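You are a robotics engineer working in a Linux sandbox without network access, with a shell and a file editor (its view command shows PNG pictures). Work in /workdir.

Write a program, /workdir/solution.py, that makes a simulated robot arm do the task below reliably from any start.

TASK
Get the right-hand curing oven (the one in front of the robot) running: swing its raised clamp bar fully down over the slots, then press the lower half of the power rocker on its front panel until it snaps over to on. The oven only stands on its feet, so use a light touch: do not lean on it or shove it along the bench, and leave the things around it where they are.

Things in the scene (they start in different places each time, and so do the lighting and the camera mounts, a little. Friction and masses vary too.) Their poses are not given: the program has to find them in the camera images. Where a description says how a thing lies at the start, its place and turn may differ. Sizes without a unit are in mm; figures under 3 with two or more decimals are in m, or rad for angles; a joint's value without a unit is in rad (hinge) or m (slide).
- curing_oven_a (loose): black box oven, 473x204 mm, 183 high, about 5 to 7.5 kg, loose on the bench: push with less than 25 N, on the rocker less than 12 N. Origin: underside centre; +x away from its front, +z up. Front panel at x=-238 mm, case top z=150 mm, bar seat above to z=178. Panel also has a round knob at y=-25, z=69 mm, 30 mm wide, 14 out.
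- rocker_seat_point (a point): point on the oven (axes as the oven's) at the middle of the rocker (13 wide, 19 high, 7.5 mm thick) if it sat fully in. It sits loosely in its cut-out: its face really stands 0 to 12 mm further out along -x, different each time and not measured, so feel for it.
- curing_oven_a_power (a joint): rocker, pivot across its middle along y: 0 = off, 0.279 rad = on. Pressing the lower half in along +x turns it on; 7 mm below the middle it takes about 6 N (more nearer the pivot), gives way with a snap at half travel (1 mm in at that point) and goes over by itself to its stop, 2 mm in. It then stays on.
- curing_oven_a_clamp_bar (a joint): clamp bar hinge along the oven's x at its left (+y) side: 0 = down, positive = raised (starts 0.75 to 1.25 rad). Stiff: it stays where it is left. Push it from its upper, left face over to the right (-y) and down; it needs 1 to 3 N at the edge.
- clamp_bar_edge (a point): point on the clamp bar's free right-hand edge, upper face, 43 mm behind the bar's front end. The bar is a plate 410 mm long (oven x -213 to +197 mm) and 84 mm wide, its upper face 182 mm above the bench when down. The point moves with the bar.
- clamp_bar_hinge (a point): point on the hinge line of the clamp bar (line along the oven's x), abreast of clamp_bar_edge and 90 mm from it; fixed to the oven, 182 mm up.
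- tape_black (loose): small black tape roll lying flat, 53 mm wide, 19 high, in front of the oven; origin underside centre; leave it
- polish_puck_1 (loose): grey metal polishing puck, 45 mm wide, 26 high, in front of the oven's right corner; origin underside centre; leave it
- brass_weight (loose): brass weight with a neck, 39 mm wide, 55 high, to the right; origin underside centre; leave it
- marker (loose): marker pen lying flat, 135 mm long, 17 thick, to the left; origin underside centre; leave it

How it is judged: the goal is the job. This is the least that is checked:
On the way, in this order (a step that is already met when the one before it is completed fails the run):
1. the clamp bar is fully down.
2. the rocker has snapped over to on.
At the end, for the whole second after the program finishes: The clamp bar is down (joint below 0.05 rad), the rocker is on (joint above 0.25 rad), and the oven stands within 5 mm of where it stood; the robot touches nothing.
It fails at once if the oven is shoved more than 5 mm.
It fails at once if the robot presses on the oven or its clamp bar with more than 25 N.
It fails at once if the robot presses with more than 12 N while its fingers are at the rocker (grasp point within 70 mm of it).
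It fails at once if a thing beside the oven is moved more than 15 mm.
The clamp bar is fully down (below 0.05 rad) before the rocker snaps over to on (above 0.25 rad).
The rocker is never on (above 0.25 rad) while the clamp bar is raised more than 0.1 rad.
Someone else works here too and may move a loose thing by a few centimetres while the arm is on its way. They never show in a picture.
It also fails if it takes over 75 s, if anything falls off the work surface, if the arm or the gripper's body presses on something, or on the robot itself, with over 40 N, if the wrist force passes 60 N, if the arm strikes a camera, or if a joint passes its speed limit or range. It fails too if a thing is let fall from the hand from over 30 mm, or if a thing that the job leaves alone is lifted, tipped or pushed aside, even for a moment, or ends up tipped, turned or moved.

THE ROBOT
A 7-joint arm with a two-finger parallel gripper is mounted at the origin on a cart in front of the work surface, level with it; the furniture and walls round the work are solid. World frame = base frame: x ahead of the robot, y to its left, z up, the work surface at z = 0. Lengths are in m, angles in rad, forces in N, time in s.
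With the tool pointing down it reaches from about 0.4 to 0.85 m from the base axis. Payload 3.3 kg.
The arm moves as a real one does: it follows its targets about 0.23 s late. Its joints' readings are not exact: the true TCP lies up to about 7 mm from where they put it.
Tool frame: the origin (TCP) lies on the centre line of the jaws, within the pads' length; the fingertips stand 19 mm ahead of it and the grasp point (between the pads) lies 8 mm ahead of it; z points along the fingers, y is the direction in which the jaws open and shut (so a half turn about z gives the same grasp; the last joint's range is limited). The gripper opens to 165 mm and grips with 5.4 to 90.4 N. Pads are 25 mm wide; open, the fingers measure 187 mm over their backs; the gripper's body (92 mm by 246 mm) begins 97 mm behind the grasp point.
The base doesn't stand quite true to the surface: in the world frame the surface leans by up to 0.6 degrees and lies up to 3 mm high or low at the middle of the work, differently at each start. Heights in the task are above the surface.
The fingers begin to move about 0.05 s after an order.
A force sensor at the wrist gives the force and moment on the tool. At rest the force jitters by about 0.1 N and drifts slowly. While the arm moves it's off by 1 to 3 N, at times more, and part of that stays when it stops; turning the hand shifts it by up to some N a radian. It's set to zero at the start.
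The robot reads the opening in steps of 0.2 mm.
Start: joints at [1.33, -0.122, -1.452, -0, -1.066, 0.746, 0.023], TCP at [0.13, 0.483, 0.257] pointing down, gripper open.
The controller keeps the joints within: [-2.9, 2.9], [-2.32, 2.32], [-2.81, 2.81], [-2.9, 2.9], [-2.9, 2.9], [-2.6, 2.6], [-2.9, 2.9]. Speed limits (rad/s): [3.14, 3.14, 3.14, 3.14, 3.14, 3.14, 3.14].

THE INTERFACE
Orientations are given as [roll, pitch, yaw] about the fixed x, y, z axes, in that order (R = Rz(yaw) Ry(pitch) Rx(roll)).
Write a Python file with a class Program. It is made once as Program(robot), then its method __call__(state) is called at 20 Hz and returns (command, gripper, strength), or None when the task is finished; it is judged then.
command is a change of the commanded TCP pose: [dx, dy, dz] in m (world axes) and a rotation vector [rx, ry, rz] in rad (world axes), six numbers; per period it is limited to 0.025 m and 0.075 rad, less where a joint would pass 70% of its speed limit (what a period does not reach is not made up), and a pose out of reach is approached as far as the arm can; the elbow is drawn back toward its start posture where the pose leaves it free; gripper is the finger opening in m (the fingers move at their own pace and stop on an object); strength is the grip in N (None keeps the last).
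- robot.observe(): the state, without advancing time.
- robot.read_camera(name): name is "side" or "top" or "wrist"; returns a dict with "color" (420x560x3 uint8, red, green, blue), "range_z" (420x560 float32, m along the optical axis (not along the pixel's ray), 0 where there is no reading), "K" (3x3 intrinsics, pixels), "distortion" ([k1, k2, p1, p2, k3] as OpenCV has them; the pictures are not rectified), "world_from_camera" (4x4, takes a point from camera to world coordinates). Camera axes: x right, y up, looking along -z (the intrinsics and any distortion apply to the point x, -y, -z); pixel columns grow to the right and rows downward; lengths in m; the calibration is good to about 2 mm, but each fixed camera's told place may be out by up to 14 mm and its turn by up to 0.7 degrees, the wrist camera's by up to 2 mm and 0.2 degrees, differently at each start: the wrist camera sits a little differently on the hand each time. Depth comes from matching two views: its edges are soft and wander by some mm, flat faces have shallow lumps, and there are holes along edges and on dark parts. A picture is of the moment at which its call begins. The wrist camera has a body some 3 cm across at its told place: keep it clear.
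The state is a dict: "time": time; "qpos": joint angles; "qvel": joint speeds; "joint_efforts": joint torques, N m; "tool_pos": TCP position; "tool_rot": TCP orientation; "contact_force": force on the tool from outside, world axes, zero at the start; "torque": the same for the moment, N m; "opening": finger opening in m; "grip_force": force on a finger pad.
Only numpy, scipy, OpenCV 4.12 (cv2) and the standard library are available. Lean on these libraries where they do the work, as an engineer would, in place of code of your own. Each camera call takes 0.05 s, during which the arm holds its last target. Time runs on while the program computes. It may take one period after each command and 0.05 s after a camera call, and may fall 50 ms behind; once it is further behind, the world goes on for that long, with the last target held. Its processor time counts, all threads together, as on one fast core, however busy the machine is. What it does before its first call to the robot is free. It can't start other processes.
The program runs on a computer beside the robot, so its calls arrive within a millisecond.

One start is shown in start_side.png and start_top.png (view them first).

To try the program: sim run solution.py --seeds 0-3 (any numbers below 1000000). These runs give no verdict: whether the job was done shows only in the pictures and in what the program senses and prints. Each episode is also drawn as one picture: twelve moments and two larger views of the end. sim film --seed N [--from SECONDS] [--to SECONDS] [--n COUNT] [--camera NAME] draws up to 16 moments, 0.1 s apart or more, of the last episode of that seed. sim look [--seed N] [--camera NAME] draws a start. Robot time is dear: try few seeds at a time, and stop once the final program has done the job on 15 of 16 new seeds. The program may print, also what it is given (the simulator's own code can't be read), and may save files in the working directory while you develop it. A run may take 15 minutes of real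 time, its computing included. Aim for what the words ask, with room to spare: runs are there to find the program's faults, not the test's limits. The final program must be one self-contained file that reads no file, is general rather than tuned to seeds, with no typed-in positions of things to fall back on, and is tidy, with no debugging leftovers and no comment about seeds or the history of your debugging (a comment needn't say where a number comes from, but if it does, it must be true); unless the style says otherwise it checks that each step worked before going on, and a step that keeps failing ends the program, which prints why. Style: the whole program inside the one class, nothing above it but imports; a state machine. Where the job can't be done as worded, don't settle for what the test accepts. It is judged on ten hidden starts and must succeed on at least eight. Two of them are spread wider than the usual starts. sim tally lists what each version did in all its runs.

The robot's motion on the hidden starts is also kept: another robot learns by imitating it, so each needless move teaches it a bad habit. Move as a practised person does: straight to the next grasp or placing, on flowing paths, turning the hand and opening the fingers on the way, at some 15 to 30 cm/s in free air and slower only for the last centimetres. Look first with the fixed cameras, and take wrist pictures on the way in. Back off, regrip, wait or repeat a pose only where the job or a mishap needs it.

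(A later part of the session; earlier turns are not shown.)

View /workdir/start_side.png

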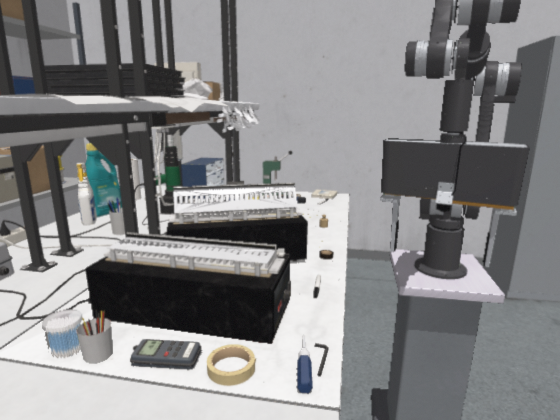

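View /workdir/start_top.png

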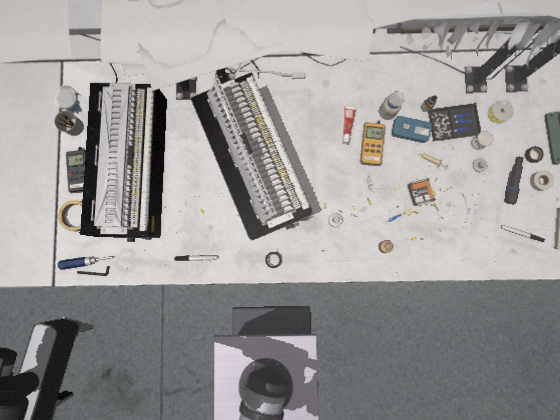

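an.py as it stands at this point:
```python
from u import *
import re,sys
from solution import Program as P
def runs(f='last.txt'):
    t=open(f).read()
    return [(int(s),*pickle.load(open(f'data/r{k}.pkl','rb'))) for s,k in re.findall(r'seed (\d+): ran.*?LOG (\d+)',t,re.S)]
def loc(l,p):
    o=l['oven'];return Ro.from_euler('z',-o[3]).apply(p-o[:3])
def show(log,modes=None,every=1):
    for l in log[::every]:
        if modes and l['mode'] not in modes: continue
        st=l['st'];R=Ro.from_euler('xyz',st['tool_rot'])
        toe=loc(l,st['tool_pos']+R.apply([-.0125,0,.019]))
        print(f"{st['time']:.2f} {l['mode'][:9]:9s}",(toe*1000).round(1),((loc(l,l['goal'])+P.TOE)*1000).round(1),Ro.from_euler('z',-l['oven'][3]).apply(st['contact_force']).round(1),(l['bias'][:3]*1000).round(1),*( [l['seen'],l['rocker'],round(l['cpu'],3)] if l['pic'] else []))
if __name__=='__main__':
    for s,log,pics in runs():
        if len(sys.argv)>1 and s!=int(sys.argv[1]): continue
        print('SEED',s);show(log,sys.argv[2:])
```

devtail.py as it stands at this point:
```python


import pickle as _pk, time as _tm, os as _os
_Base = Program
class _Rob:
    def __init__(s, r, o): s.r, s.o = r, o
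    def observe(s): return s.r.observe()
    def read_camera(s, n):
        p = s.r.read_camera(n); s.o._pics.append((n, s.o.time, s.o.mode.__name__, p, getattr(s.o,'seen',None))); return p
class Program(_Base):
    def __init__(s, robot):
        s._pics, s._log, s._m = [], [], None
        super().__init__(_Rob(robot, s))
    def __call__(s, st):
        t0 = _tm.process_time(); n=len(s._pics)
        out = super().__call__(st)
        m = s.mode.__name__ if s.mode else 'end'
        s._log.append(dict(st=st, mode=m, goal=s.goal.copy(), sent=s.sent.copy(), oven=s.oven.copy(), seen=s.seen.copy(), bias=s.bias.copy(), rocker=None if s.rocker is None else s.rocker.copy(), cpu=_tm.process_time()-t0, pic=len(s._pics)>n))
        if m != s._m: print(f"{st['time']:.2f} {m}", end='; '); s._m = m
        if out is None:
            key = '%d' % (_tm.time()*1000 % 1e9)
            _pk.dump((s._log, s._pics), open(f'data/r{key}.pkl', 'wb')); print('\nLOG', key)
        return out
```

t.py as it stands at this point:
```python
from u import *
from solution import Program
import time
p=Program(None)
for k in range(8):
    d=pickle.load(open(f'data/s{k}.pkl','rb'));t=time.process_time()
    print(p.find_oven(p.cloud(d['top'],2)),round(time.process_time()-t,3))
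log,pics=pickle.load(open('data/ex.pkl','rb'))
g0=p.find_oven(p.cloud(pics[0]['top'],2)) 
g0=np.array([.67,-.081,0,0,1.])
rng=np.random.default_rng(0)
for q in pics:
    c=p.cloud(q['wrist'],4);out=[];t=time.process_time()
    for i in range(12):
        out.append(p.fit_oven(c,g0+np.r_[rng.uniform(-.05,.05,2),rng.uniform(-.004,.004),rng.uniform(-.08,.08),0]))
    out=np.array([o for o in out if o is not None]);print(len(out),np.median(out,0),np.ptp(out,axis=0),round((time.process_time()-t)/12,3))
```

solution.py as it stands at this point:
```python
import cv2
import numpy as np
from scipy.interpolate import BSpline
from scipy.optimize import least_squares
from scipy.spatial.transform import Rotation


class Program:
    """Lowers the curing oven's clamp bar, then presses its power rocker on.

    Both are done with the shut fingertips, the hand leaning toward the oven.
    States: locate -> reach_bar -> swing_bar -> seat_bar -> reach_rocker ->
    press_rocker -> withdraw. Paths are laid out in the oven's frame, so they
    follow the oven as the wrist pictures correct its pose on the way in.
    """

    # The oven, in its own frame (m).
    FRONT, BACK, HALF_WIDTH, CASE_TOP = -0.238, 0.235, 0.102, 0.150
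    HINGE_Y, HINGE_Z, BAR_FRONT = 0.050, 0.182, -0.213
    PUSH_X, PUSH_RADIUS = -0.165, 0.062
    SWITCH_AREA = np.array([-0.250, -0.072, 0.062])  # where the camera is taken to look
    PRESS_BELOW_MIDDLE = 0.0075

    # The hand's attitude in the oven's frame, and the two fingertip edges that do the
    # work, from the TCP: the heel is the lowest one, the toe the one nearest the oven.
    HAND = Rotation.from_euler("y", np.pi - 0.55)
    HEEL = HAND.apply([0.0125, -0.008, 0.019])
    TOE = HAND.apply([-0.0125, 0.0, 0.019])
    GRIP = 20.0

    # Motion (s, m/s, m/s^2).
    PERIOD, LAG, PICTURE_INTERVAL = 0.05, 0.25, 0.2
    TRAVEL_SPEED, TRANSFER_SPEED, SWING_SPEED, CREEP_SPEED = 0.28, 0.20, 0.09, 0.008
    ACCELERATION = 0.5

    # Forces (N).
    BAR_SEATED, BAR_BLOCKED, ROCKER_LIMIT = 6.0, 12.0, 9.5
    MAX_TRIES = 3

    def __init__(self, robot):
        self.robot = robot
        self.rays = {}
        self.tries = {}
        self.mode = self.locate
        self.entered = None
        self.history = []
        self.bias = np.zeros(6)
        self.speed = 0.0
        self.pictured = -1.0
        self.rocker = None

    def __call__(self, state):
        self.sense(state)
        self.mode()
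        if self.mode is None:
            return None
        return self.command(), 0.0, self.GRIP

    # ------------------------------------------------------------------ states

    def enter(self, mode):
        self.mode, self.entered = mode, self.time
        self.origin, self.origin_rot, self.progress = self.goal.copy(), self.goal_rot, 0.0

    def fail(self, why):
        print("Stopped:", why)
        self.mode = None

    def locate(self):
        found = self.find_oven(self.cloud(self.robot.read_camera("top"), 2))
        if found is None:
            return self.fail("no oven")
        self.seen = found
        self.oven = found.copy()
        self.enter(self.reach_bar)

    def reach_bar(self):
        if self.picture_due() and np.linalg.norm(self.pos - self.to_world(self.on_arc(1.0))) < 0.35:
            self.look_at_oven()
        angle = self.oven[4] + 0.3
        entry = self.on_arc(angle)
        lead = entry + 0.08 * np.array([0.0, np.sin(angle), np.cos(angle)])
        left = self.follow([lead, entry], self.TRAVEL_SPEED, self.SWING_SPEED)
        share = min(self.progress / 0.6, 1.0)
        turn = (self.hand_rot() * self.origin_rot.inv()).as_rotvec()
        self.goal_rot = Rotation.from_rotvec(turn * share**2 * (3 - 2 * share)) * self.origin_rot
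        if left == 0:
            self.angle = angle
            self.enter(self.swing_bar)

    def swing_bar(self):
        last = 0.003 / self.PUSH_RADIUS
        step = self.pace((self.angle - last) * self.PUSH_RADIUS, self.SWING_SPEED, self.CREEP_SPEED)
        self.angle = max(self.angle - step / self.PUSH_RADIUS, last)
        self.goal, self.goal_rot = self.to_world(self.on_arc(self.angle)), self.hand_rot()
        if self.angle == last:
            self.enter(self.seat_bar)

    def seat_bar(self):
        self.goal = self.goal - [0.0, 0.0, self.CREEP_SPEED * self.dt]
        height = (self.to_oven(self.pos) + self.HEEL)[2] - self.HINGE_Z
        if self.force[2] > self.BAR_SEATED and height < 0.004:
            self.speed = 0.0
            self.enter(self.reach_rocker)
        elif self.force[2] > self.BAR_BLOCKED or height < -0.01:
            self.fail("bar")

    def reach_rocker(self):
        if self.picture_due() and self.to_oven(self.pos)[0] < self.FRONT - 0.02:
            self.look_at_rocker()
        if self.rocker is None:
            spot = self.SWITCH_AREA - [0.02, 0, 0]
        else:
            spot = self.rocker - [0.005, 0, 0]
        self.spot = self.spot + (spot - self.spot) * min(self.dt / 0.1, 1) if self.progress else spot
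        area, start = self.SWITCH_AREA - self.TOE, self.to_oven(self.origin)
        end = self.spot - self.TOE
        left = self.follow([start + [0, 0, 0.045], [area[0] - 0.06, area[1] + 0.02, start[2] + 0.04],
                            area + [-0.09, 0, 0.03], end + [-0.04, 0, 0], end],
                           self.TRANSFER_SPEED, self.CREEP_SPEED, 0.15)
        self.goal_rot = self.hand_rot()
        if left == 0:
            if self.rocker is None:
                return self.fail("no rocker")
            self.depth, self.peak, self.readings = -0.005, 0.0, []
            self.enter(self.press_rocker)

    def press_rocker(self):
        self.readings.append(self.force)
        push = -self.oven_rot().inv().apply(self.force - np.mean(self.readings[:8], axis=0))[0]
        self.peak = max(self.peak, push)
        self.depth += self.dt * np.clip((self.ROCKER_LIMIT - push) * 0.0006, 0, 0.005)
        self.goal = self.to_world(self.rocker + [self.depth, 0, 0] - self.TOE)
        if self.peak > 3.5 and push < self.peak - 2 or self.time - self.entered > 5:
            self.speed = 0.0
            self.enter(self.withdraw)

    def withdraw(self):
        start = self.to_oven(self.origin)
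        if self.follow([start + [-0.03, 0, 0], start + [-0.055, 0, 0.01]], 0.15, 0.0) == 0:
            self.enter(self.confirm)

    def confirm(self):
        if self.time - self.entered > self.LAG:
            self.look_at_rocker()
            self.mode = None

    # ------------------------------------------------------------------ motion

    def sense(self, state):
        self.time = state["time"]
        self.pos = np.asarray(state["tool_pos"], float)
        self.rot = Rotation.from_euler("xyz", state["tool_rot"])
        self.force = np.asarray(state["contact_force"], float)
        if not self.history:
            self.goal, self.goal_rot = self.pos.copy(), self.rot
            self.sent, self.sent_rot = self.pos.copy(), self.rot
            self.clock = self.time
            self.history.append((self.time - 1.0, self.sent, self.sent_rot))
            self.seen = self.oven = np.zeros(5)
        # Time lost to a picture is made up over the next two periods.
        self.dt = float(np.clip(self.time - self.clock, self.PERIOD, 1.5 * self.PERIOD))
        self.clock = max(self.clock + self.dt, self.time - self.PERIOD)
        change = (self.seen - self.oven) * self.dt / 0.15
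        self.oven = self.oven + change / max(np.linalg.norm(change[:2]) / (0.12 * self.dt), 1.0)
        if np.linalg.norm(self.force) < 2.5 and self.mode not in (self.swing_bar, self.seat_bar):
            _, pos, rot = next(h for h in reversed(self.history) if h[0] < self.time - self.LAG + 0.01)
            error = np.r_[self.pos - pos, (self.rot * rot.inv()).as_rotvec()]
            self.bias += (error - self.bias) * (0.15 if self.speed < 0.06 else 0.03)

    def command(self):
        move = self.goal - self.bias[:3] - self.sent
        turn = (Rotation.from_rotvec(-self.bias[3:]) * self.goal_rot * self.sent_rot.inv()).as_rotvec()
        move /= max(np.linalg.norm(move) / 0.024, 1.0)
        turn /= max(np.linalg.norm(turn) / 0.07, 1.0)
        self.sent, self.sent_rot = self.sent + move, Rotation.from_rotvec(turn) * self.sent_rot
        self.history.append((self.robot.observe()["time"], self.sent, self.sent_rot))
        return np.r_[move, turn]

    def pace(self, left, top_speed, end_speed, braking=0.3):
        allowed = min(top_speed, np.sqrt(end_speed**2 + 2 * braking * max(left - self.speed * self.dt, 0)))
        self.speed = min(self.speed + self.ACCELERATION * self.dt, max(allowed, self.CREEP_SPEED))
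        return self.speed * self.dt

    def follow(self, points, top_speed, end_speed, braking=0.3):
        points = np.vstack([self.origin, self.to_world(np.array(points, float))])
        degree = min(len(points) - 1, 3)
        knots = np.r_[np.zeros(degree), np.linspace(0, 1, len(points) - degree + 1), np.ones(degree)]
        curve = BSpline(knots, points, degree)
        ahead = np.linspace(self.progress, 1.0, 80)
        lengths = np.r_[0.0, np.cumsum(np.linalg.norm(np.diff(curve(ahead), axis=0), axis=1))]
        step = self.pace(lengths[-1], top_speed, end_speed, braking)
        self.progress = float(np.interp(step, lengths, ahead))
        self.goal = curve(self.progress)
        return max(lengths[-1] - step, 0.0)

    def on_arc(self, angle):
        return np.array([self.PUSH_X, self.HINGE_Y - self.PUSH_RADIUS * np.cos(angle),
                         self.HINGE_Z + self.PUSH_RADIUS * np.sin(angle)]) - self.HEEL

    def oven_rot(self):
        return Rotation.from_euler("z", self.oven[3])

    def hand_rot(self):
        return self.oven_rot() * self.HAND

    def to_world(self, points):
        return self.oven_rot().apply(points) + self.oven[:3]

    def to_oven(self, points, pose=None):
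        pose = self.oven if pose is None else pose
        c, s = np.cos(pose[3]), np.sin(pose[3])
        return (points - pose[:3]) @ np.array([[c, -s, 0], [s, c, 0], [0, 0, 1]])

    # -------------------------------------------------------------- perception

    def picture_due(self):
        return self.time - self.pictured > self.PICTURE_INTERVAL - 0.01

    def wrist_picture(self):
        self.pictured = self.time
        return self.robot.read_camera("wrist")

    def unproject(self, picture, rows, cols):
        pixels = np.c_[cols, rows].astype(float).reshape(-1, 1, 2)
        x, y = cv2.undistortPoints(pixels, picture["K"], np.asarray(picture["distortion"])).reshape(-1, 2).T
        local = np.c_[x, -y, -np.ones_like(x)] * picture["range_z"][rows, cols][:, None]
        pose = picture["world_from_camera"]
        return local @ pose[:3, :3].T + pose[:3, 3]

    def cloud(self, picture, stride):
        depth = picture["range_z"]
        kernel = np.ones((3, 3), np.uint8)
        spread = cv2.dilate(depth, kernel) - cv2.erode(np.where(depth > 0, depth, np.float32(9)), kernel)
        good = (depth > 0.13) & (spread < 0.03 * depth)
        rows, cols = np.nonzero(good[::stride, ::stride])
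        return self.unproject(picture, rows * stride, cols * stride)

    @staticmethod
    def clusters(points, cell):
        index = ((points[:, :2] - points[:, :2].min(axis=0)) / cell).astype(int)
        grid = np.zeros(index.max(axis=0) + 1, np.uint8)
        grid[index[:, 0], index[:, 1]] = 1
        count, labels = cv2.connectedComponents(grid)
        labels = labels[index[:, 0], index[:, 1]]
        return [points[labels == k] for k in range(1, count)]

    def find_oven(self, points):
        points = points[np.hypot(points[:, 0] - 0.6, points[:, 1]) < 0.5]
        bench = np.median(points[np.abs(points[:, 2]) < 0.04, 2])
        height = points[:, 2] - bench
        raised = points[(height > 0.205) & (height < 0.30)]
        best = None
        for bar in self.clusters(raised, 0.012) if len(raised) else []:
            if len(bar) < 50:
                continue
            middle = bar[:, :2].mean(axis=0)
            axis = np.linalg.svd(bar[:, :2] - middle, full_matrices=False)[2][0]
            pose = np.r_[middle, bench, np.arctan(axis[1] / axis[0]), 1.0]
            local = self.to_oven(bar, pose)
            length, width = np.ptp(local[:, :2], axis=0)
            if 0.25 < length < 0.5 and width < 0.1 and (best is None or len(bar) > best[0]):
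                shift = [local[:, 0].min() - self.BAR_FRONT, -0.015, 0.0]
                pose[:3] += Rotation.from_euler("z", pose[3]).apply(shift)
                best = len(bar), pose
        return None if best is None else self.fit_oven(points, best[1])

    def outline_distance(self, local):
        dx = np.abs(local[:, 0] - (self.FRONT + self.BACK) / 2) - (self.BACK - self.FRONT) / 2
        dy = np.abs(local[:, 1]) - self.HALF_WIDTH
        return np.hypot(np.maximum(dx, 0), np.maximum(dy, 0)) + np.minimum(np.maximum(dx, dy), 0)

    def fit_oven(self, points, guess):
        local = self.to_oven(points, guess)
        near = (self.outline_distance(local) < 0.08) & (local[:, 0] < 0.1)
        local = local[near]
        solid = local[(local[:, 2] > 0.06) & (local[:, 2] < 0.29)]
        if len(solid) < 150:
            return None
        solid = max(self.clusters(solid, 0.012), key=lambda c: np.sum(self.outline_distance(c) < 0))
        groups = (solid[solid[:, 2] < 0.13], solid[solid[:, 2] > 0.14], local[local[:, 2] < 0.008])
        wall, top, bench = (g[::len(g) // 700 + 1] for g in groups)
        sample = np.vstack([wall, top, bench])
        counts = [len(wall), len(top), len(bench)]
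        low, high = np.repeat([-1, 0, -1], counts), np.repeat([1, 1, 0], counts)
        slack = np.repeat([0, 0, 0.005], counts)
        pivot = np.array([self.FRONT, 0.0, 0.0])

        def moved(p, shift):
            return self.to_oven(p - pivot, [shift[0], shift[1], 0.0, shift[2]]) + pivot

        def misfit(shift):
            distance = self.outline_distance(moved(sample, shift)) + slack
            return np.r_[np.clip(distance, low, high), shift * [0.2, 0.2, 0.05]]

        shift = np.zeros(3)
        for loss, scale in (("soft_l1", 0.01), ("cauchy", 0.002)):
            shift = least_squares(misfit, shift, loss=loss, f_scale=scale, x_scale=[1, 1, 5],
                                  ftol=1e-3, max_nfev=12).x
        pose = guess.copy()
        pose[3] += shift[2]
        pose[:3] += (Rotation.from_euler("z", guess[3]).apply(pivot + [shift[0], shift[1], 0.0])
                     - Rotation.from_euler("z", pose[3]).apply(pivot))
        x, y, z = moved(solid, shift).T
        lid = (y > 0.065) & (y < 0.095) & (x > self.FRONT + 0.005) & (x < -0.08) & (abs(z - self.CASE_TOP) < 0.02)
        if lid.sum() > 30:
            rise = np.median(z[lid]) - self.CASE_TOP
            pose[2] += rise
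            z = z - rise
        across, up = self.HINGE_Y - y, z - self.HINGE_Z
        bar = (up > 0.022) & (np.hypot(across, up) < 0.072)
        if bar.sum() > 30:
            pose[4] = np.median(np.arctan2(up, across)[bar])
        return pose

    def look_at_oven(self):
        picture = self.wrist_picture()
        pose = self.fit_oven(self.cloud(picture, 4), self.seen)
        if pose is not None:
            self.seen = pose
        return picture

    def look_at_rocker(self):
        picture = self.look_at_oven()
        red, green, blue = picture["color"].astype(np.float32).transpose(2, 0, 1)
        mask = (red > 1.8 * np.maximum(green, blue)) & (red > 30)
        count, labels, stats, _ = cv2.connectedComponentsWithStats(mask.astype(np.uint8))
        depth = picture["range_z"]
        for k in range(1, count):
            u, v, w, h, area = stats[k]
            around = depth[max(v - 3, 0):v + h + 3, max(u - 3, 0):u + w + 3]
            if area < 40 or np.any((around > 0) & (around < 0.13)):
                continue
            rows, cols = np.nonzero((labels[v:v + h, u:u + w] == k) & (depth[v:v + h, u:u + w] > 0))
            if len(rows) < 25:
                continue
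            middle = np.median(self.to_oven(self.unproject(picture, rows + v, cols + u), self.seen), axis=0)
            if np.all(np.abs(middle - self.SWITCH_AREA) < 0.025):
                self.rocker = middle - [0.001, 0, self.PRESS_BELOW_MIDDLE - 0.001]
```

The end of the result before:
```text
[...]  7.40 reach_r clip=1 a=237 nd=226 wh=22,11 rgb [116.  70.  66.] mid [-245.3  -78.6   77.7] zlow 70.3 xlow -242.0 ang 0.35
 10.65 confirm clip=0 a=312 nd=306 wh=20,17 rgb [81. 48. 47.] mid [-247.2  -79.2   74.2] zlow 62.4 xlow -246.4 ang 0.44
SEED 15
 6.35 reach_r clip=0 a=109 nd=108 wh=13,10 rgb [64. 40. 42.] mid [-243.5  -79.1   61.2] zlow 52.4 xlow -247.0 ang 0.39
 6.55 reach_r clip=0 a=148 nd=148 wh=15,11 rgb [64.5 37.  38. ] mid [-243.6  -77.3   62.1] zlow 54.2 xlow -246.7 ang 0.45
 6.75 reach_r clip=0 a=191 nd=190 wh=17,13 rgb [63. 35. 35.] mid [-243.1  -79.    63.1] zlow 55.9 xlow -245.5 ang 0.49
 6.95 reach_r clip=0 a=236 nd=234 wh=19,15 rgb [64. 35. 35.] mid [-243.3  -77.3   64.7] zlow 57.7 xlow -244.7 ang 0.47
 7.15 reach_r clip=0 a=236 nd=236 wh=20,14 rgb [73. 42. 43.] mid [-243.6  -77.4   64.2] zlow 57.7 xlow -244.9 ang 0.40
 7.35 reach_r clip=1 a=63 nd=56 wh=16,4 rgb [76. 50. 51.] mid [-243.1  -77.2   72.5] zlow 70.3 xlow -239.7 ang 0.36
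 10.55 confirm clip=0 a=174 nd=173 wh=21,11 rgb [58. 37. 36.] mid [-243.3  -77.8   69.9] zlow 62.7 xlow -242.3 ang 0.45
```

```bash
cd /workdir; cat > solution.py <<'E'
import cv2
import numpy as np
from scipy.interpolate import BSpline
from scipy.optimize import least_squares
from scipy.spatial.transform import Rotation


class Program:
    """Lowers the curing oven's clamp bar, then presses its power rocker on.

    Both are done with the shut fingertips, the hand leaning toward the oven. The states:

        locate -> reach_bar -> swing_bar -> seat_bar -> reach_rocker -> press_rocker
               -> withdraw -> inspect

    A mishap at the bar leads through clear_bar back to reach_bar; inspect leads back to
    reach_rocker while the rocker is off. Paths are laid out in the oven's frame, so they
    follow the oven as the wrist pictures correct its pose on the way in.

    An oven pose is [x, y, z, yaw, bar angle].
    """

    # The oven, in its own frame (m).
    FRONT, BACK, HALF_WIDTH, CASE_TOP = -0.238, 0.235, 0.102, 0.150
    HINGE_Y, HINGE_Z, BAR_FRONT = 0.050, 0.182, -0.213
    SWITCH_AREA = np.array([-0.250, -0.072, 0.068])  # the part of the panel searched for the rocker
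    ROCKER_BOTTOM = 0.0585

    # Where the fingertips work on it (m).
    PUSH_X, PUSH_RADIUS = -0.155, 0.062
    PRESS_ABOVE_BOTTOM, STANDOFF = 0.002, 0.002

    # The hand's attitude in the oven's frame, and the offsets from the TCP of the two fingertip
    # edges that do the work: the heel is the lowest one, the toe the one nearest the panel.
    HAND = Rotation.from_euler("y", np.pi - 0.55)
    HEEL = HAND.apply([0.0125, -0.008, 0.019])
    TOE = HAND.apply([-0.0125, 0.0, 0.019])
    HAND_RANGE = 0.13  # whatever the wrist camera sees nearer than this is the hand itself

    # Motion (s, m/s, m/s^2).
    PERIOD, LAG, PICTURE_INTERVAL = 0.05, 0.25, 0.2
    TRAVEL_SPEED, TRANSFER_SPEED, SWING_SPEED, CREEP_SPEED = 0.28, 0.22, 0.09, 0.008
    CORRECTION_SPEED, ACCELERATION = 0.12, 0.5

    # Forces (N, N/m).
    GRIP, BAR_SEATED, BLOCKED, ROCKER_LIMIT, STIFFNESS = 20.0, 5.5, 13.0, 9.0, 5500.0

    MAX_TRIES = 3

    def __init__(self, robot):
        self.robot = robot
        self.mode = self.locate
        self.tries = {"locate": 1, "bar": 1, "rocker": 1}
        self.trouble = ""

        self.seen = np.zeros(5)  # the oven's pose in the latest picture
        self.oven = np.zeros(5)  # the pose the paths use; it glides toward the seen one
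        self.sightings = []  # the middle of the rocker's lower edge, in the oven's frame
        self.pictured = -np.inf

        self.history = []  # (time, position, orientation) as commanded
        self.bias = np.zeros(6)  # how far the arm sits from its commanded pose
        self.rest_force = np.zeros(3)
        self.speed = 0.0
        self.pressed = self.snapped = False

    def __call__(self, state):
        self.sense(state)
        self.mode()
        if self.mode is None:
            return None
        return self.command(), 0.0, self.GRIP

    # ------------------------------------------------------------------ states

    def enter(self, mode):
        self.mode, self.entered = mode, self.time
        self.origin, self.origin_rot, self.progress = self.goal, self.goal_rot, 0.0

    def retry(self, step, mode, why):
        """Go on with another try at a step, or end the program if it has had enough of them."""
        if self.tries[step] >= self.MAX_TRIES:
            print(f"Stopped after {self.MAX_TRIES} tries: {why}.")
            self.mode = None
        else:
            print(f"Trying again: {why}.")
            self.tries[step] += 1
            self.enter(mode)

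    def locate(self):
        pose = self.find_oven(self.robot.read_camera("top"))
        if pose is None:
            self.retry("locate", self.locate, "the top camera shows no oven with a raised clamp bar")
        else:
            self.seen, self.oven = pose, pose.copy()
            self.enter(self.reach_bar)

    def reach_bar(self):
        """Come in from the left, turning the hand on the way, and run into the bar's arc."""
        self.angle = np.clip(self.oven[4], 0.0, 1.3) + 0.3
        entry = self.on_arc(self.angle)
        if self.picture_due() and np.linalg.norm(self.to_oven(self.pos) - entry) < 0.33:
            self.look_at_oven()
        lead_in = entry + 0.08 * np.array([0.0, np.sin(self.angle), np.cos(self.angle)])
        arrived = self.follow([lead_in, entry], self.TRAVEL_SPEED, self.SWING_SPEED)
        share = min(self.progress / 0.65, 1.0)
        turn = (self.hand_rot() * self.origin_rot.inv()).as_rotvec()
        self.goal_rot = Rotation.from_rotvec(turn * share**2 * (3 - 2 * share)) * self.origin_rot
        if self.load > self.BLOCKED:
            return self.leave_bar("the hand met something on its way to the bar")
        self.trim()
        if arrived:
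            self.enter(self.swing_bar)

    def swing_bar(self):
        """Carry the heel round the hinge until the bar is all but down."""
        last = 0.003 / self.PUSH_RADIUS
        step = self.pace((self.angle - last) * self.PUSH_RADIUS, self.SWING_SPEED, self.CREEP_SPEED)
        self.angle = max(self.angle - step / self.PUSH_RADIUS, last)
        self.goal, self.goal_rot = self.to_world(self.on_arc(self.angle)), self.hand_rot()
        if self.load > self.BLOCKED:
            self.leave_bar("the bar would not swing")
        elif self.angle == last:
            self.enter(self.seat_bar)

    def seat_bar(self):
        """Creep down until the bar stops the hand, at the height it has when it is down."""
        self.goal = self.goal - [0.0, 0.0, self.CREEP_SPEED * self.dt]
        height = (self.to_oven(self.pos) + self.HEEL)[2] - self.HINGE_Z
        stopped = self.previous_pos[2] - self.pos[2] < 0.5 * self.CREEP_SPEED * self.PERIOD
        if self.force[2] > self.BAR_SEATED and stopped and abs(height) < 0.006:
            self.seen[4] = self.oven[4] = self.speed = 0.0
            self.enter(self.reach_rocker)
        elif self.load > self.BLOCKED or height < -0.008 or self.time - self.entered > 3.0:
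            self.leave_bar("the bar did not come to rest on its seat")

    def leave_bar(self, why):
        self.trouble, self.speed = why, 0.0
        self.goal = self.pos + self.bias[:3]
        self.enter(self.clear_bar)

    def clear_bar(self):
        """Rise clear of the bar and go back to its left, where the oven is in good view."""
        start = self.to_oven(self.origin)
        above = [start[0] - 0.02, start[1] + 0.02, 0.36]
        if self.follow([above, [self.PUSH_X - 0.06, 0.18, 0.31]], self.TRANSFER_SPEED, 0.0):
            self.retry("bar", self.reach_bar, self.trouble)

    def reach_rocker(self):
        """Curve out over the front edge, so that the camera sees the rocker, and in to it."""
        toe = self.to_oven(self.pos) + self.TOE
        if self.picture_due() and toe[0] < self.FRONT - 0.04:
            edge = self.find_rocker(self.look_at_oven())
            if edge is not None and not self.pressed:
                self.sightings.append(edge)
        if self.seen[4] > 0.4:
            return self.leave_bar("the bar is still raised")

        spot = self.press_spot() if self.sightings else self.SWITCH_AREA - [0.015, 0.0, 0.007]
        self.spot = self.spot + 0.5 * (spot - self.spot) if self.progress else spot
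        start, area, end = self.to_oven(self.origin), self.SWITCH_AREA - self.TOE, self.spot - self.TOE
        points = [end - [0.04, 0.0, 0.0], end]
        if start[2] > self.CASE_TOP:
            points = [start + [0.0, 0.0, 0.045], [area[0] - 0.055, area[1] + 0.02, start[2] + 0.04],
                      area + [-0.085, 0.0, 0.025]] + points
        arrived = self.follow(points, self.TRANSFER_SPEED, self.CREEP_SPEED, braking=0.15)
        self.goal_rot = self.hand_rot()
        if self.time - self.entered > 2 * self.LAG:
            self.trim()
        if arrived:
            self.depth = self.peak = 0.0
            self.enter(self.press_rocker if self.sightings else self.withdraw)

    def press_rocker(self):
        """Feel for the rocker and press until the force falls away with its snap."""
        # The travel the arm has yet to make will turn into force, so it counts against the limit.
        pending = (self.to_oven(self.sent) - self.to_oven(self.due_pos))[0]
        margin = (self.ROCKER_LIMIT - self.load) / self.STIFFNESS - pending
        self.depth += np.clip(margin / 0.15, 0.0, self.CREEP_SPEED) * self.dt
        self.goal = self.to_world(self.spot + [self.depth, 0.0, 0.0] - self.TOE)
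        if self.peak < 2.5 and (self.to_oven(self.pos) + self.TOE)[0] < self.spot[0] + self.STANDOFF / 2:
            self.trim()
        self.peak = max(self.peak, self.load)
        self.snapped = self.peak > 3.0 and self.load < self.peak - 1.5
        stuck = self.load > self.ROCKER_LIMIT - 0.5 or self.depth > 0.015 or self.time - self.entered > 5.0
        if self.snapped or stuck:
            self.pressed, self.speed = True, 0.0
            self.enter(self.withdraw)

    def withdraw(self):
        """Back away from the panel until the camera sees the rocker again."""
        start = self.to_oven(self.origin)
        view = self.SWITCH_AREA + [-0.055, 0.0, 0.0] - self.TOE
        if self.follow([start - [0.025, 0.0, 0.0], view], 0.15, 0.0):
            self.enter(self.inspect)

    def inspect(self):
        """When the rocker is on, its lower edge stands some 2.5 mm further in than before."""
        if self.time - self.entered < self.LAG - 0.01:
            return
        edge = self.find_rocker(self.look_at_oven())
        if not self.pressed:
            self.sightings += [] if edge is None else [edge]
            return self.retry("rocker", self.reach_rocker, "the rocker was not seen on the way in")
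        if edge is None:
            on = self.snapped
        else:
            on = edge[0] - np.median(self.sightings, axis=0)[0] > (0.0007 if self.snapped else 0.0015)
        if on:
            print("Done: the clamp bar is down and the rocker is on.")
            self.mode = None
        else:
            self.retry("rocker", self.reach_rocker, "the rocker did not go over")

    # ------------------------------------------------------------------ motion

    def sense(self, state):
        pos = np.array(state["tool_pos"], float)
        self.time, self.rot = state["time"], Rotation.from_euler("xyz", state["tool_rot"])
        if not self.history:
            self.pos = self.goal = self.sent = pos
            self.goal_rot = self.sent_rot = self.rot
            self.history.append((-np.inf, pos, self.rot))
            self.clock = self.time
        self.previous_pos, self.pos = self.pos, pos
        self.force = np.asarray(state["contact_force"]) - self.rest_force
        self.load = np.linalg.norm(self.force)
        _, self.due_pos, self.due_rot = next(
            h for h in reversed(self.history) if h[0] < self.time - self.LAG + 0.01)

        # The time a picture takes is made up over the next two periods.
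        self.dt = np.clip(self.time - self.clock, self.PERIOD, 1.5 * self.PERIOD)
        self.clock = max(self.clock + self.dt, self.time - self.PERIOD)

        rate = (self.seen - self.oven) / 0.15
        self.oven = self.oven + self.dt * rate / max(np.linalg.norm(rate[:2]) / self.CORRECTION_SPEED, 1.0)

    def trim(self):
        """In free air, learn the force sensor's offset and the arm's offset across its path."""
        self.rest_force += 0.15 * self.force
        error = np.r_[self.pos - self.due_pos, (self.rot * self.due_rot.inv()).as_rotvec()] - self.bias
        along = self.sent - self.due_pos
        error[:3] -= along * (along @ error[:3]) / (along @ along + 1e-9)
        self.bias += error * (0.15 if self.speed < 0.06 else 0.03)

    def command(self):
        move = self.goal - self.bias[:3] - self.sent
        turn = (Rotation.from_rotvec(-self.bias[3:]) * self.goal_rot * self.sent_rot.inv()).as_rotvec()
        move /= max(np.linalg.norm(move) / 0.024, 1.0)
        turn /= max(np.linalg.norm(turn) / 0.07, 1.0)
        self.sent, self.sent_rot = self.sent + move, Rotation.from_rotvec(turn) * self.sent_rot
        self.history.append((self.robot.observe()["time"], self.sent, self.sent_rot))
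        return np.r_[move, turn]

    def pace(self, left, top_speed, end_speed, braking=0.3):
        """The distance to cover in this period, with `left` still to go."""
        allowed = min(top_speed, np.sqrt(end_speed**2 + 2 * braking * max(left - self.speed * self.dt, 0.0)))
        correction = np.linalg.norm((self.seen - self.oven)[:2])
        if correction > 0.008:  # do not arrive before the path has caught up with the oven
            allowed = min(allowed, 0.6 * self.CORRECTION_SPEED * left / correction)
        self.speed = min(self.speed + self.ACCELERATION * self.dt, max(allowed, self.CREEP_SPEED))
        return self.speed * self.dt

    def follow(self, points, top_speed, end_speed, braking=0.3):
        """Advance along the spline from the state's origin over control points in the oven's frame."""
        points = np.vstack([self.origin, self.to_world(np.array(points, float))])
        degree = min(len(points) - 1, 3)
        knots = np.r_[np.zeros(degree), np.linspace(0, 1, len(points) - degree + 1), np.ones(degree)]
        curve = BSpline(knots, points, degree)
        ahead = np.linspace(self.progress, 1.0, 80)
        lengths = np.r_[0.0, np.cumsum(np.linalg.norm(np.diff(curve(ahead), axis=0), axis=1))]
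        step = self.pace(lengths[-1], top_speed, end_speed, braking)
        self.progress = float(np.interp(step, lengths, ahead))
        self.goal = curve(self.progress)
        return step >= lengths[-1]

    def on_arc(self, angle):
        """The TCP, in the oven's frame, with the heel on the bar at that angle."""
        return np.array([self.PUSH_X, self.HINGE_Y - self.PUSH_RADIUS * np.cos(angle),
                         self.HINGE_Z + self.PUSH_RADIUS * np.sin(angle)]) - self.HEEL

    def press_spot(self):
        """Where the toe starts to feel for the rocker; every new try aims a little lower."""
        x, y = np.median(self.sightings, axis=0)[0], self.sightings[-1][1]
        z = self.ROCKER_BOTTOM + self.PRESS_ABOVE_BOTTOM - 0.0015 * (self.tries["rocker"] - 1)
        return np.array([x - self.STANDOFF, y, z])

    def hand_rot(self):
        return Rotation.from_euler("z", self.oven[3]) * self.HAND

    def to_world(self, points, pose=None):
        pose = self.oven if pose is None else pose
        return points @ self.yaw_matrix(pose[3]).T + pose[:3]

    def to_oven(self, points, pose=None):
        pose = self.oven if pose is None else pose
        return (points - pose[:3]) @ self.yaw_matrix(pose[3])

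    @staticmethod
    def yaw_matrix(yaw):
        return Rotation.from_rotvec([0.0, 0.0, yaw]).as_matrix()

    # -------------------------------------------------------------- perception

    def picture_due(self):
        return self.time - self.pictured > self.PICTURE_INTERVAL - 0.01

    def look_at_oven(self):
        """Take a wrist picture, correct the oven's pose from it and return it."""
        picture, self.pictured = self.robot.read_camera("wrist"), self.time
        pose = self.fit_oven(self.cloud(picture, 4), picture["world_from_camera"][:3, 3], self.seen)
        if pose is not None:
            self.seen = pose
        return picture

    @staticmethod
    def unproject(picture, rows, cols, depth):
        pixels = np.c_[cols, rows].astype(float).reshape(-1, 1, 2)
        x, y = cv2.undistortPoints(pixels, picture["K"], np.asarray(picture["distortion"])).reshape(-1, 2).T
        camera = picture["world_from_camera"]
        return np.c_[x * depth, -y * depth, -depth] @ camera[:3, :3].T + camera[:3, 3]

    def cloud(self, picture, stride):
        """World points of a picture, without the hand and the smeared readings along edges."""
        depth, kernel = picture["range_z"], np.ones((3, 3), np.uint8)
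        spread = cv2.dilate(depth, kernel) - cv2.erode(np.where(depth > 0, depth, np.float32(9)), kernel)
        good = (depth > self.HAND_RANGE) & (spread < 0.03 * depth)
        rows, cols = np.array(np.nonzero(good[::stride, ::stride])) * stride
        return self.unproject(picture, rows, cols, depth[rows, cols])

    @staticmethod
    def clusters(points, cell):
        """Split points into the groups that hang together as seen from above."""
        index = ((points[:, :2] - points[:, :2].min(axis=0)) / cell).astype(int)
        grid = np.zeros(index.max(axis=0) + 1, np.uint8)
        grid[index[:, 0], index[:, 1]] = 1
        count, labels = cv2.connectedComponents(grid)
        labels = labels[index[:, 0], index[:, 1]]
        return [points[labels == k] for k in range(1, count)]

    def find_oven(self, picture):
        """Pick the oven out by its raised bar, the one long strip at that height within reach."""
        points = self.cloud(picture, 2)
        points = points[(points[:, 0] > 0.3) & (np.hypot(points[:, 0], points[:, 1]) < 0.85)]
        bench = np.median(points[np.abs(points[:, 2]) < 0.04, 2])
        raised = points[(points[:, 2] > bench + 0.205) & (points[:, 2] < bench + 0.30)]
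        if len(raised) < 40:
            return None
        bar = max(self.clusters(raised, 0.02), key=len)
        middle = bar[:, :2].mean(axis=0)
        axis = np.linalg.svd(bar[:, :2] - middle, full_matrices=False)[2][0]
        pose = np.r_[middle, bench, np.arctan(axis[1] / axis[0]), 1.0]
        along = self.to_oven(bar, pose)[:, 0]
        if np.ptp(along) < 0.2:
            return None
        pose[:3] = self.to_world(np.array([along.min() - self.BAR_FRONT, -0.015, 0.0]), pose)
        return self.fit_oven(points, picture["world_from_camera"][:3, 3], pose)

    def beyond_walls(self, points):
        """How far points in the oven's frame lie outside its end walls and outside its side walls."""
        x, y = points[..., 0], points[..., 1]
        return np.stack([np.maximum(self.FRONT - x, x - self.BACK), np.abs(y) - self.HALF_WIDTH], axis=-1)

    def fit_oven(self, points, eye, guess):
        """Refine the oven's pose from points seen from `eye`; None if too little of it shows.

        Points at wall height must lie on a wall that faces the camera, higher ones within the
        case's outline and bench points outside it. What a view leaves open stays as guessed.
        """
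        local = self.to_oven(points, guess)
        local = local[(self.beyond_walls(local).max(axis=1) < 0.08) & (local[:, 0] < 0.1)]
        solid = local[(local[:, 2] > 0.06) & (local[:, 2] < 0.29)]
        if len(solid) < 150:
            return None
        solid = max(self.clusters(solid, 0.012), key=lambda c: np.sum(self.beyond_walls(c).max(axis=1) < 0))
        if len(solid) < 150 or self.beyond_walls(solid).max(axis=1).min() > 0.05:
            return None
        groups = solid[solid[:, 2] < 0.13], solid[solid[:, 2] > 0.14], local[local[:, 2] < 0.008]
        groups = [g[::len(g) // 700 + 1] for g in groups]
        facing = self.beyond_walls(self.to_oven(eye, guess)) > 0

        def as_pose(shift):  # the turn is about the front panel, the part that matters most
            turned = self.yaw_matrix(shift[2])[:, 0] * self.FRONT
            return np.r_[[self.FRONT + shift[0], shift[1], 0.0] - turned, shift[2]]

        def misfit(shift):
            pose = as_pose(shift)
            wall, top, bench = (self.beyond_walls(self.to_oven(g, pose)) for g in groups)
            wall = np.where(facing | (wall > 0), wall, -0.06).max(axis=1)
            top = np.maximum(top.max(axis=1), 0.0)
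            bench = np.minimum(bench.max(axis=1) + 0.005, 0.0)  # some bench shows under the case
            return np.r_[wall, top, bench, shift * [0.2, 0.2, 0.05]]

        shift = np.zeros(3)
        for loss, scale in (("soft_l1", 0.01), ("cauchy", 0.002)):
            shift = least_squares(misfit, shift, loss=loss, f_scale=scale, x_scale=[1, 1, 5],
                                  ftol=1e-3, max_nfev=12).x
        found = as_pose(shift)
        pose = np.r_[self.to_world(found[:3], guess), guess[3] + found[3], guess[4]]

        # The bare strip of case left of the hinge gives the height, the bar's face its angle.
        x, y, z = self.to_oven(solid, found).T
        strip = (abs(y - 0.08) < 0.015) & (x > self.FRONT + 0.005) & (x < -0.08) & (abs(z - self.CASE_TOP) < 0.02)
        rise = np.median(z[strip]) - self.CASE_TOP if strip.sum() > 30 else 0.0
        pose[2] += rise
        across, up = self.HINGE_Y - y, z - rise - self.HINGE_Z
        face = (up > 0.022) & (np.hypot(across, up) < 0.072) & (x > self.BAR_FRONT) & (x < -0.04)
        if face.sum() > 30:
            pose[4] = np.median(np.arctan2(up, across)[face])
        return pose

    def find_rocker(self, picture):
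        """The middle of the red rocker's lower edge in the oven's frame; None unless it shows whole."""
        red, green, blue = picture["color"].astype(np.float32).transpose(2, 0, 1)
        redness = red - np.maximum(green, blue)
        mask = (redness > 12) & (redness > 0.2 * red) & (green < 1.3 * blue + 4)
        count, labels, stats, _ = cv2.connectedComponentsWithStats(mask.astype(np.uint8))
        depth = picture["range_z"]
        for k in sorted(range(1, count), key=lambda k: -stats[k, cv2.CC_STAT_AREA])[:20]:
            u, v, w, h, _ = stats[k]
            around = depth[max(v - 3, 0):v + h + 3, max(u - 3, 0):u + w + 3]
            rows, cols = np.nonzero((labels[v:v + h, u:u + w] == k) & (depth[v:v + h, u:u + w] > 0))
            if len(rows) < 12 or np.any((around > 0) & (around < self.HAND_RANGE)):
                continue
            rows, cols = rows + v, cols + u
            points = self.to_oven(self.unproject(picture, rows, cols, depth[rows, cols]), self.seen)
            middle = np.median(points, axis=0)
            if np.abs(middle - self.SWITCH_AREA).max() > 0.025:
                continue
            # The edge is sharp in colour: its ray, cut at the edge's height, tells how far out it stands.
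            profile = redness[v + h // 2:v + h + 3, u + w // 3:u + w - w // 3].mean(axis=1)
            row = v + h // 2 - 0.5 + np.clip(profile / np.median(profile[:h // 2 + 1]), 0, 1).sum()
            ray = self.unproject(picture, [row] * 2, [u + w / 2 - 0.5] * 2, np.array([0.0, 1.0]))
            eye, far = self.to_oven(ray, self.seen)
            edge = eye + (far - eye) * (self.ROCKER_BOTTOM - eye[2]) / (far[2] - eye[2])
            return np.array([edge[0], middle[1], edge[2]])
        return None
E
sed -i 's/rocker=None if s.rocker is None else s.rocker.copy()/rocker=s.sightings[-1] if s.sightings else None/' devtail.py
python3 - <<'E'
s=open('devtail.py').read()
s=s.replace("            key =","            s._log[-1]['top']=s.robot.r.read_camera('top'); s._log[-1]['side']=s.robot.r.read_camera('side')\n            key =")
s=s.replace("    def __call__(s, st):","""    def find_rocker(s, p):
        e = super().find_rocker(p)
        if s.mode == s.inspect and e is not None and s.sightings: print('[in %.1f snap %d peak %.1f n %d]' % (1e3*(e[0]-np.median(s.sightings,0)[0]), s.snapped, s.peak, len(s.sightings)), end=' ')
        return e
    def __call__(s, st):""")
open('devtail.py','w').write(s)
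E
cat > t.py <<'E'
from an import *
import time
p=P(None)
for k in range(8):
    d=pickle.load(open(f'data/s{k}.pkl','rb'));t=time.process_time()
    print(p.find_oven(d['top']),round(time.process_time()-t,3))
rng=np.random.default_rng(0)
for s,log,pics in runs('all.txt')[:4]:
  print('SEED',s)
  g=p.find_oven(pics[0][3])
  for n,t,m,c,_ in pics[1:]:
    t0=time.process_time();cl=p.cloud(c,4);eye=c['world_from_camera'][:3,3]
    o=p.fit_oven(cl,eye,g);g=g if o is None else o;p.seen=g
    e=p.find_rocker(c) if 'bar' not in m else None;t0=time.process_time()-t0
    out=[p.fit_oven(cl,eye,g+np.r_[rng.uniform(-.05,.05,2),0,rng.uniform(-.08,.08),0]) for i in range(10)]
    out=np.array([o for o in out if o is not None])
    print(f'{t:.2f}',m[:9],g,e,'|',len(out),np.abs(out-g).max(0).round(3) if len(out) else '',round(t0,3))
E
OMP_NUM_THREADS=1 OPENBLAS_NUM_THREADS=1 python3 t.py
```

```text
[ 0.6717 -0.0985  0.0055 -0.0138  0.8902] 0.023
[ 0.7081 -0.0579  0.0045  0.0814  0.9411] 0.016
[ 0.7016  0.0452 -0.0068  0.1573  0.8665] 0.017
[0.684  0.0352 0.0102 0.2214 1.0451] 0.016
[ 0.7047  0.0938 -0.0103  0.2438  1.2171] 0.016
[ 0.6764 -0.1325  0.0051  0.033   1.2676] 0.019
[ 0.6855  0.0285 -0.0094  0.0518  1.    ] 0.017
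[0.7014 0.1259 0.0045 0.1456 0.8324] 0.015
SEED 3
1.75 reach_bar [ 0.6694 -0.0805 -0.0026 -0.0029  0.8902] None | 10 [0.005 0.219 0.    0.171 0.   ] 0.007
1.95 reach_bar [ 0.669  -0.0801 -0.002  -0.004   0.8902] None | 10 [0. 0. 0. 0. 0.] 0.007
2.15 reach_bar [ 0.669  -0.0801 -0.0016 -0.0049  0.9245] None | 10 [0.    0.    0.    0.    0.001] 0.007
2.35 reach_bar [ 0.6692 -0.0803 -0.0009 -0.004   0.8846] None | 10 [0.006 0.004 0.    0.129 0.156] 0.008
2.55 reach_bar [ 0.6666 -0.0802  0.0004 -0.0042  0.8744] None | 10 [0.008 0.005 0.    0.055 0.106] 0.008
2.75 reach_bar [ 0.6666 -0.0802  0.0012 -0.0042  0.8685] None | 10 [0.048 0.009 0.    0.069 0.123] 0.005
2.95 reach_bar [ 0.6666 -0.0802  0.0012 -0.0042  0.8691] None | 10 [0.043 0.02  0.001 0.085 0.251] 0.005
5.90 reach_roc [ 0.6703 -0.086   0.0011 -0.0283  0.8691] None | 10 [0.    0.009 0.    0.008 0.   ] 0.012
6.10 reach_roc [ 0.6706 -0.079   0.0009  0.001   0.8691] None | 10 [0.    0.007 0.    0.002 0.   ] 0.011
6.30 reach_roc [ 0.6702 -0.08    0.0007 -0.0031  0.8691] None | 10 [0.    0.007 0.    0.002 0.   ] 0.011
6.50 reach_roc [ 0.6702 -0.0814  0.0003 -0.0088  0.8691] [-0.2479 -0.0737  0.0585] | 10 [0.    0.005 0.    0.002 0.   ] 0.011
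6.70 reach_roc [ 0.6703 -0.08    0.0001 -0.003   0.8691] [-0.2483 -0.0741  0.0585] | 10 [0.    0.007 0.    0.001 0.   ] 0.013
6.90 reach_roc [ 0.6703 -0.0792  0.0001 -0.0036  0.8691] [-0.2482 -0.075   0.0585] | 10 [0.    0.007 0.    0.003 0.   ] 0.01
7.10 reach_roc [ 0.6703 -0.0794  0.0002 -0.0044  0.8691] [-0.2482 -0.075   0.0585] | 10 [0.    0.009 0.    0.002 0.   ] 0.01
7.30 reach_roc [ 0.6703 -0.0796  0.0004 -0.0051  0.8691] [-0.2481 -0.075   0.0585] | 10 [0.    0.006 0.    0.002 0.   ] 0.011
7.50 reach_roc [ 0.6702 -0.0794  0.0004 -0.0044  0.8691] None | 10 [0.135 0.167 0.01  1.574 0.   ] 0.01
7.70 reach_roc [ 0.6703 -0.0801  0.0004 -0.0072  0.8691] None | 10 [0.137 0.146 0.01  1.57  0.   ] 0.01
10.60 confirm [ 0.6703 -0.0779  0.0003 -0.0051  0.8691] [-0.2457 -0.0769  0.0585] | 10 [0.    0.001 0.    0.001 0.   ] 0.011
SEED 10
1.60 reach_bar [ 0.7113 -0.0242  0.0011 -0.0876  0.9638] None | 10 [0. 0. 0. 0. 0.] 0.008
1.80 reach_bar [ 0.7118 -0.0237  0.0008 -0.0847  0.9638] None | 10 [0.    0.    0.    0.001 0.   ] 0.008
2.00 reach_bar [ 0.7126 -0.0235  0.0013 -0.086   1.1984] None | 10 [0.    0.    0.    0.    0.001] 0.008
2.20 reach_bar [ 0.7134 -0.0236  0.0019 -0.0859  1.1419] None | 10 [0.    0.    0.    0.001 0.002] 0.008
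2.40 reach_bar [ 0.7151 -0.0244  0.0025 -0.0877  1.1516] None | 10 [0.008 0.003 0.    0.079 0.198] 0.011
2.60 reach_bar [ 0.7151 -0.0244  0.0027 -0.0877  1.1489] None | 10 [0.035 0.008 0.    0.078 0.141] 0.005
2.80 reach_bar [ 0.7151 -0.0244  0.0027 -0.0877  1.1377] None | 10 [0.048 0.023 0.    0.077 0.352] 0.005
5.65 reach_roc [ 0.7142 -0.0256  0.0047 -0.093   1.1377] None | 10 [0.001 0.008 0.    0.011 0.   ] 0.01
5.85 reach_roc [ 0.7138 -0.0246  0.0048 -0.089   1.1377] None | 10 [0.001 0.008 0.    0.006 0.   ] 0.009
6.05 reach_roc [ 0.7143 -0.0237  0.005  -0.0851  1.1377] None | 10 [0.001 0.008 0.    0.005 0.   ] 0.009
6.25 reach_roc [ 0.714  -0.0243  0.005  -0.0876  1.1377] [-0.2472 -0.0719  0.0585] | 10 [0.    0.006 0.    0.001 0.   ] 0.009
6.45 reach_roc [ 0.7142 -0.0235  0.0051 -0.0845  1.1377] [-0.2475 -0.0722  0.0585] | 10 [0.001 0.007 0.    0.002 0.   ] 0.012
6.65 reach_roc [ 0.7141 -0.0236  0.005  -0.0849  1.1377] [-0.2475 -0.0724  0.0585] | 10 [0.    0.006 0.    0.001 0.   ] 0.01
6.85 reach_roc [ 0.7142 -0.0236  0.0049 -0.085   1.1377] [-0.2475 -0.0726  0.0585] | 10 [0.    0.005 0.    0.001 0.   ] 0.01
7.05 reach_roc [ 0.7143 -0.0233  0.0049 -0.0834  1.1377] [-0.2475 -0.0727  0.0585] | 10 [0.001 0.006 0.    0.001 0.   ] 0.012
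7.25 reach_roc [ 0.7143 -0.0238  0.0049 -0.0855  1.1377] None | 10 [0.    0.005 0.    0.002 0.   ] 0.011
7.45 reach_roc [ 0.7144 -0.0233  0.0049 -0.0836  1.1377] None | 10 [0.001 0.017 0.    0.    0.   ] 0.01
10.20 confirm [ 0.7142 -0.0238  0.0048 -0.0857  1.1377] [-0.245  -0.0725  0.0585] | 10 [0.001 0.006 0.    0.001 0.   ] 0.01
SEED 11
1.35 reach_bar [ 0.6778  0.0507 -0.0035  0.1416  0.9048] None | 10 [0.    0.    0.    0.001 0.   ] 0.008
1.55 reach_bar [ 0.677   0.0508 -0.0032  0.1415  0.9048] None | 10 [0.058 0.214 0.    0.346 0.   ] 0.008
1.75 reach_bar [ 0.6767  0.0511 -0.0029  0.1416  1.0031] None | 10 [0.006 0.001 0.    0.001 0.004] 0.007
1.95 reach_bar [ 0.6756  0.0514 -0.0027  0.1403  0.9256] None | 10 [0.008 0.001 0.    0.002 0.001] 0.008
2.15 reach_bar [ 0.6718  0.0507 -0.0023  0.1389  0.9232] None | 10 [0.022 0.006 0.    0.136 0.15 ] 0.009
2.35 reach_bar [ 0.6718  0.0507 -0.0019  0.1389  0.9302] None | 10 [0.047 0.011 0.    0.085 0.181] 0.005
2.55 reach_bar [ 0.6718  0.0507 -0.0019  0.1389  0.9237] None | 10 [0.036 0.02  0.001 0.086 0.22 ] 0.005
5.40 reach_roc [ 0.6786  0.0507 -0.0015  0.135   0.9237] None | 10 [0.001 0.009 0.    0.005 0.   ] 0.011
5.60 reach_roc [ 0.6781  0.0521 -0.0017  0.1413  0.9237] None | 10 [0.001 0.008 0.    0.005 0.   ] 0.011
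5.80 reach_roc [ 0.678   0.0525 -0.0019  0.1427  0.9237] None | 10 [0.001 0.006 0.    0.003 0.   ] 0.011
6.00 reach_roc [ 0.678   0.0528 -0.0023  0.1428  0.9237] [-0.254  -0.075   0.0585] | 10 [0.001 0.004 0.    0.    0.   ] 0.014
6.20 reach_roc [ 0.6779  0.0533 -0.0024  0.1453  0.9237] [-0.2542 -0.0752  0.0585] | 10 [0.001 0.008 0.    0.002 0.   ] 0.012
6.40 reach_roc [ 0.6779  0.053  -0.0024  0.1437  0.9237] [-0.2535 -0.0748  0.0585] | 10 [0.001 0.005 0.    0.002 0.   ] 0.011
6.60 reach_roc [ 0.678   0.0529 -0.0023  0.1433  0.9237] [-0.253  -0.0745  0.0585] | 10 [0.001 0.006 0.    0.001 0.   ] 0.011
6.80 reach_roc [ 0.678   0.053  -0.0022  0.1438  0.9237] [-0.2528 -0.0746  0.0585] | 10 [0.114 0.16  0.    1.572 0.   ] 0.011
7.00 reach_roc [ 0.6781  0.0527 -0.0022  0.1424  0.9237] None | 10 [0.001 0.007 0.    0.002 0.   ] 0.011
10.15 confirm [ 0.678   0.053  -0.0023  0.144   0.9237] [-0.2515 -0.0748  0.0585] | 10 [0.001 0.007 0.    0.    0.   ] 0.011
SEED 12
1.45 reach_bar [0.7008 0.0469 0.0018 0.1049 0.9756] None | 10 [0. 0. 0. 0. 0.] 0.008
1.65 reach_bar [0.701  0.0474 0.0024 0.107  0.9756] None | 10 [0.    0.    0.    0.001 0.   ] 0.008
1.85 reach_bar [0.7012 0.0474 0.003  0.1079 1.1314] None | 10 [0.    0.    0.    0.    0.001] 0.008
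2.05 reach_bar [0.7015 0.0476 0.0036 0.1075 1.0317] None | 10 [0.005 0.001 0.    0.001 0.001] 0.009
2.25 reach_bar [0.6997 0.0473 0.0046 0.1209 1.0533] None | 10 [0.037 0.004 0.002 0.195 0.447] 0.009
2.45 reach_bar [0.6997 0.0473 0.0053 0.1209 1.0462] None | 10 [0.027 0.008 0.    0.038 0.158] 0.005
2.65 reach_bar [0.6997 0.0473 0.0053 0.1209 1.033 ] None | 10 [0.048 0.022 0.001 0.076 0.334] 0.005
5.85 reach_roc [0.7031 0.0439 0.0061 0.1051 1.033 ] None | 10 [0.001 0.012 0.    0.008 0.   ] 0.011
6.05 reach_roc [0.7027 0.0444 0.0062 0.1077 1.033 ] None | 10 [0.001 0.01  0.    0.002 0.   ] 0.011
6.25 reach_roc [0.7025 0.0466 0.006  0.1102 1.033 ] None | 10 [0.001 0.005 0.    0.001 0.   ] 0.01
6.45 reach_roc [0.7026 0.0465 0.0058 0.1097 1.033 ] [-0.2453 -0.0726  0.0585] | 10 [0.001 0.006 0.    0.001 0.   ] 0.011
6.65 reach_roc [0.7026 0.0467 0.0053 0.1104 1.033 ] [-0.2453 -0.0726  0.0585] | 10 [0.001 0.008 0.    0.002 0.   ] 0.011
6.85 reach_roc [0.7026 0.0464 0.0053 0.1093 1.033 ] [-0.2451 -0.0729  0.0585] | 10 [0.001 0.005 0.    0.002 0.   ] 0.01
7.05 reach_roc [0.7026 0.0465 0.0057 0.1098 1.033 ] [-0.2453 -0.0729  0.0585] | 10 [0.001 0.006 0.    0.002 0.   ] 0.011
7.25 reach_roc [0.7027 0.0465 0.0057 0.1097 1.033 ] [-0.2454 -0.073   0.0585] | 10 [0.001 0.005 0.    0.002 0.   ] 0.01
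7.45 reach_roc [0.7027 0.0464 0.0057 0.1094 1.033 ] None | 10 [0.001 0.006 0.    0.002 0.   ] 0.01
7.65 reach_roc [0.7027 0.0462 0.0057 0.1085 1.033 ] None | 10 [0.157 0.151 0.01  1.601 0.   ] 0.01
10.60 confirm [0.7027 0.046  0.0055 0.1077 1.033 ] [-0.2417 -0.0728  0.0585] | 10 [0.001 0.006 0.    0.002 0.   ] 0.01
```

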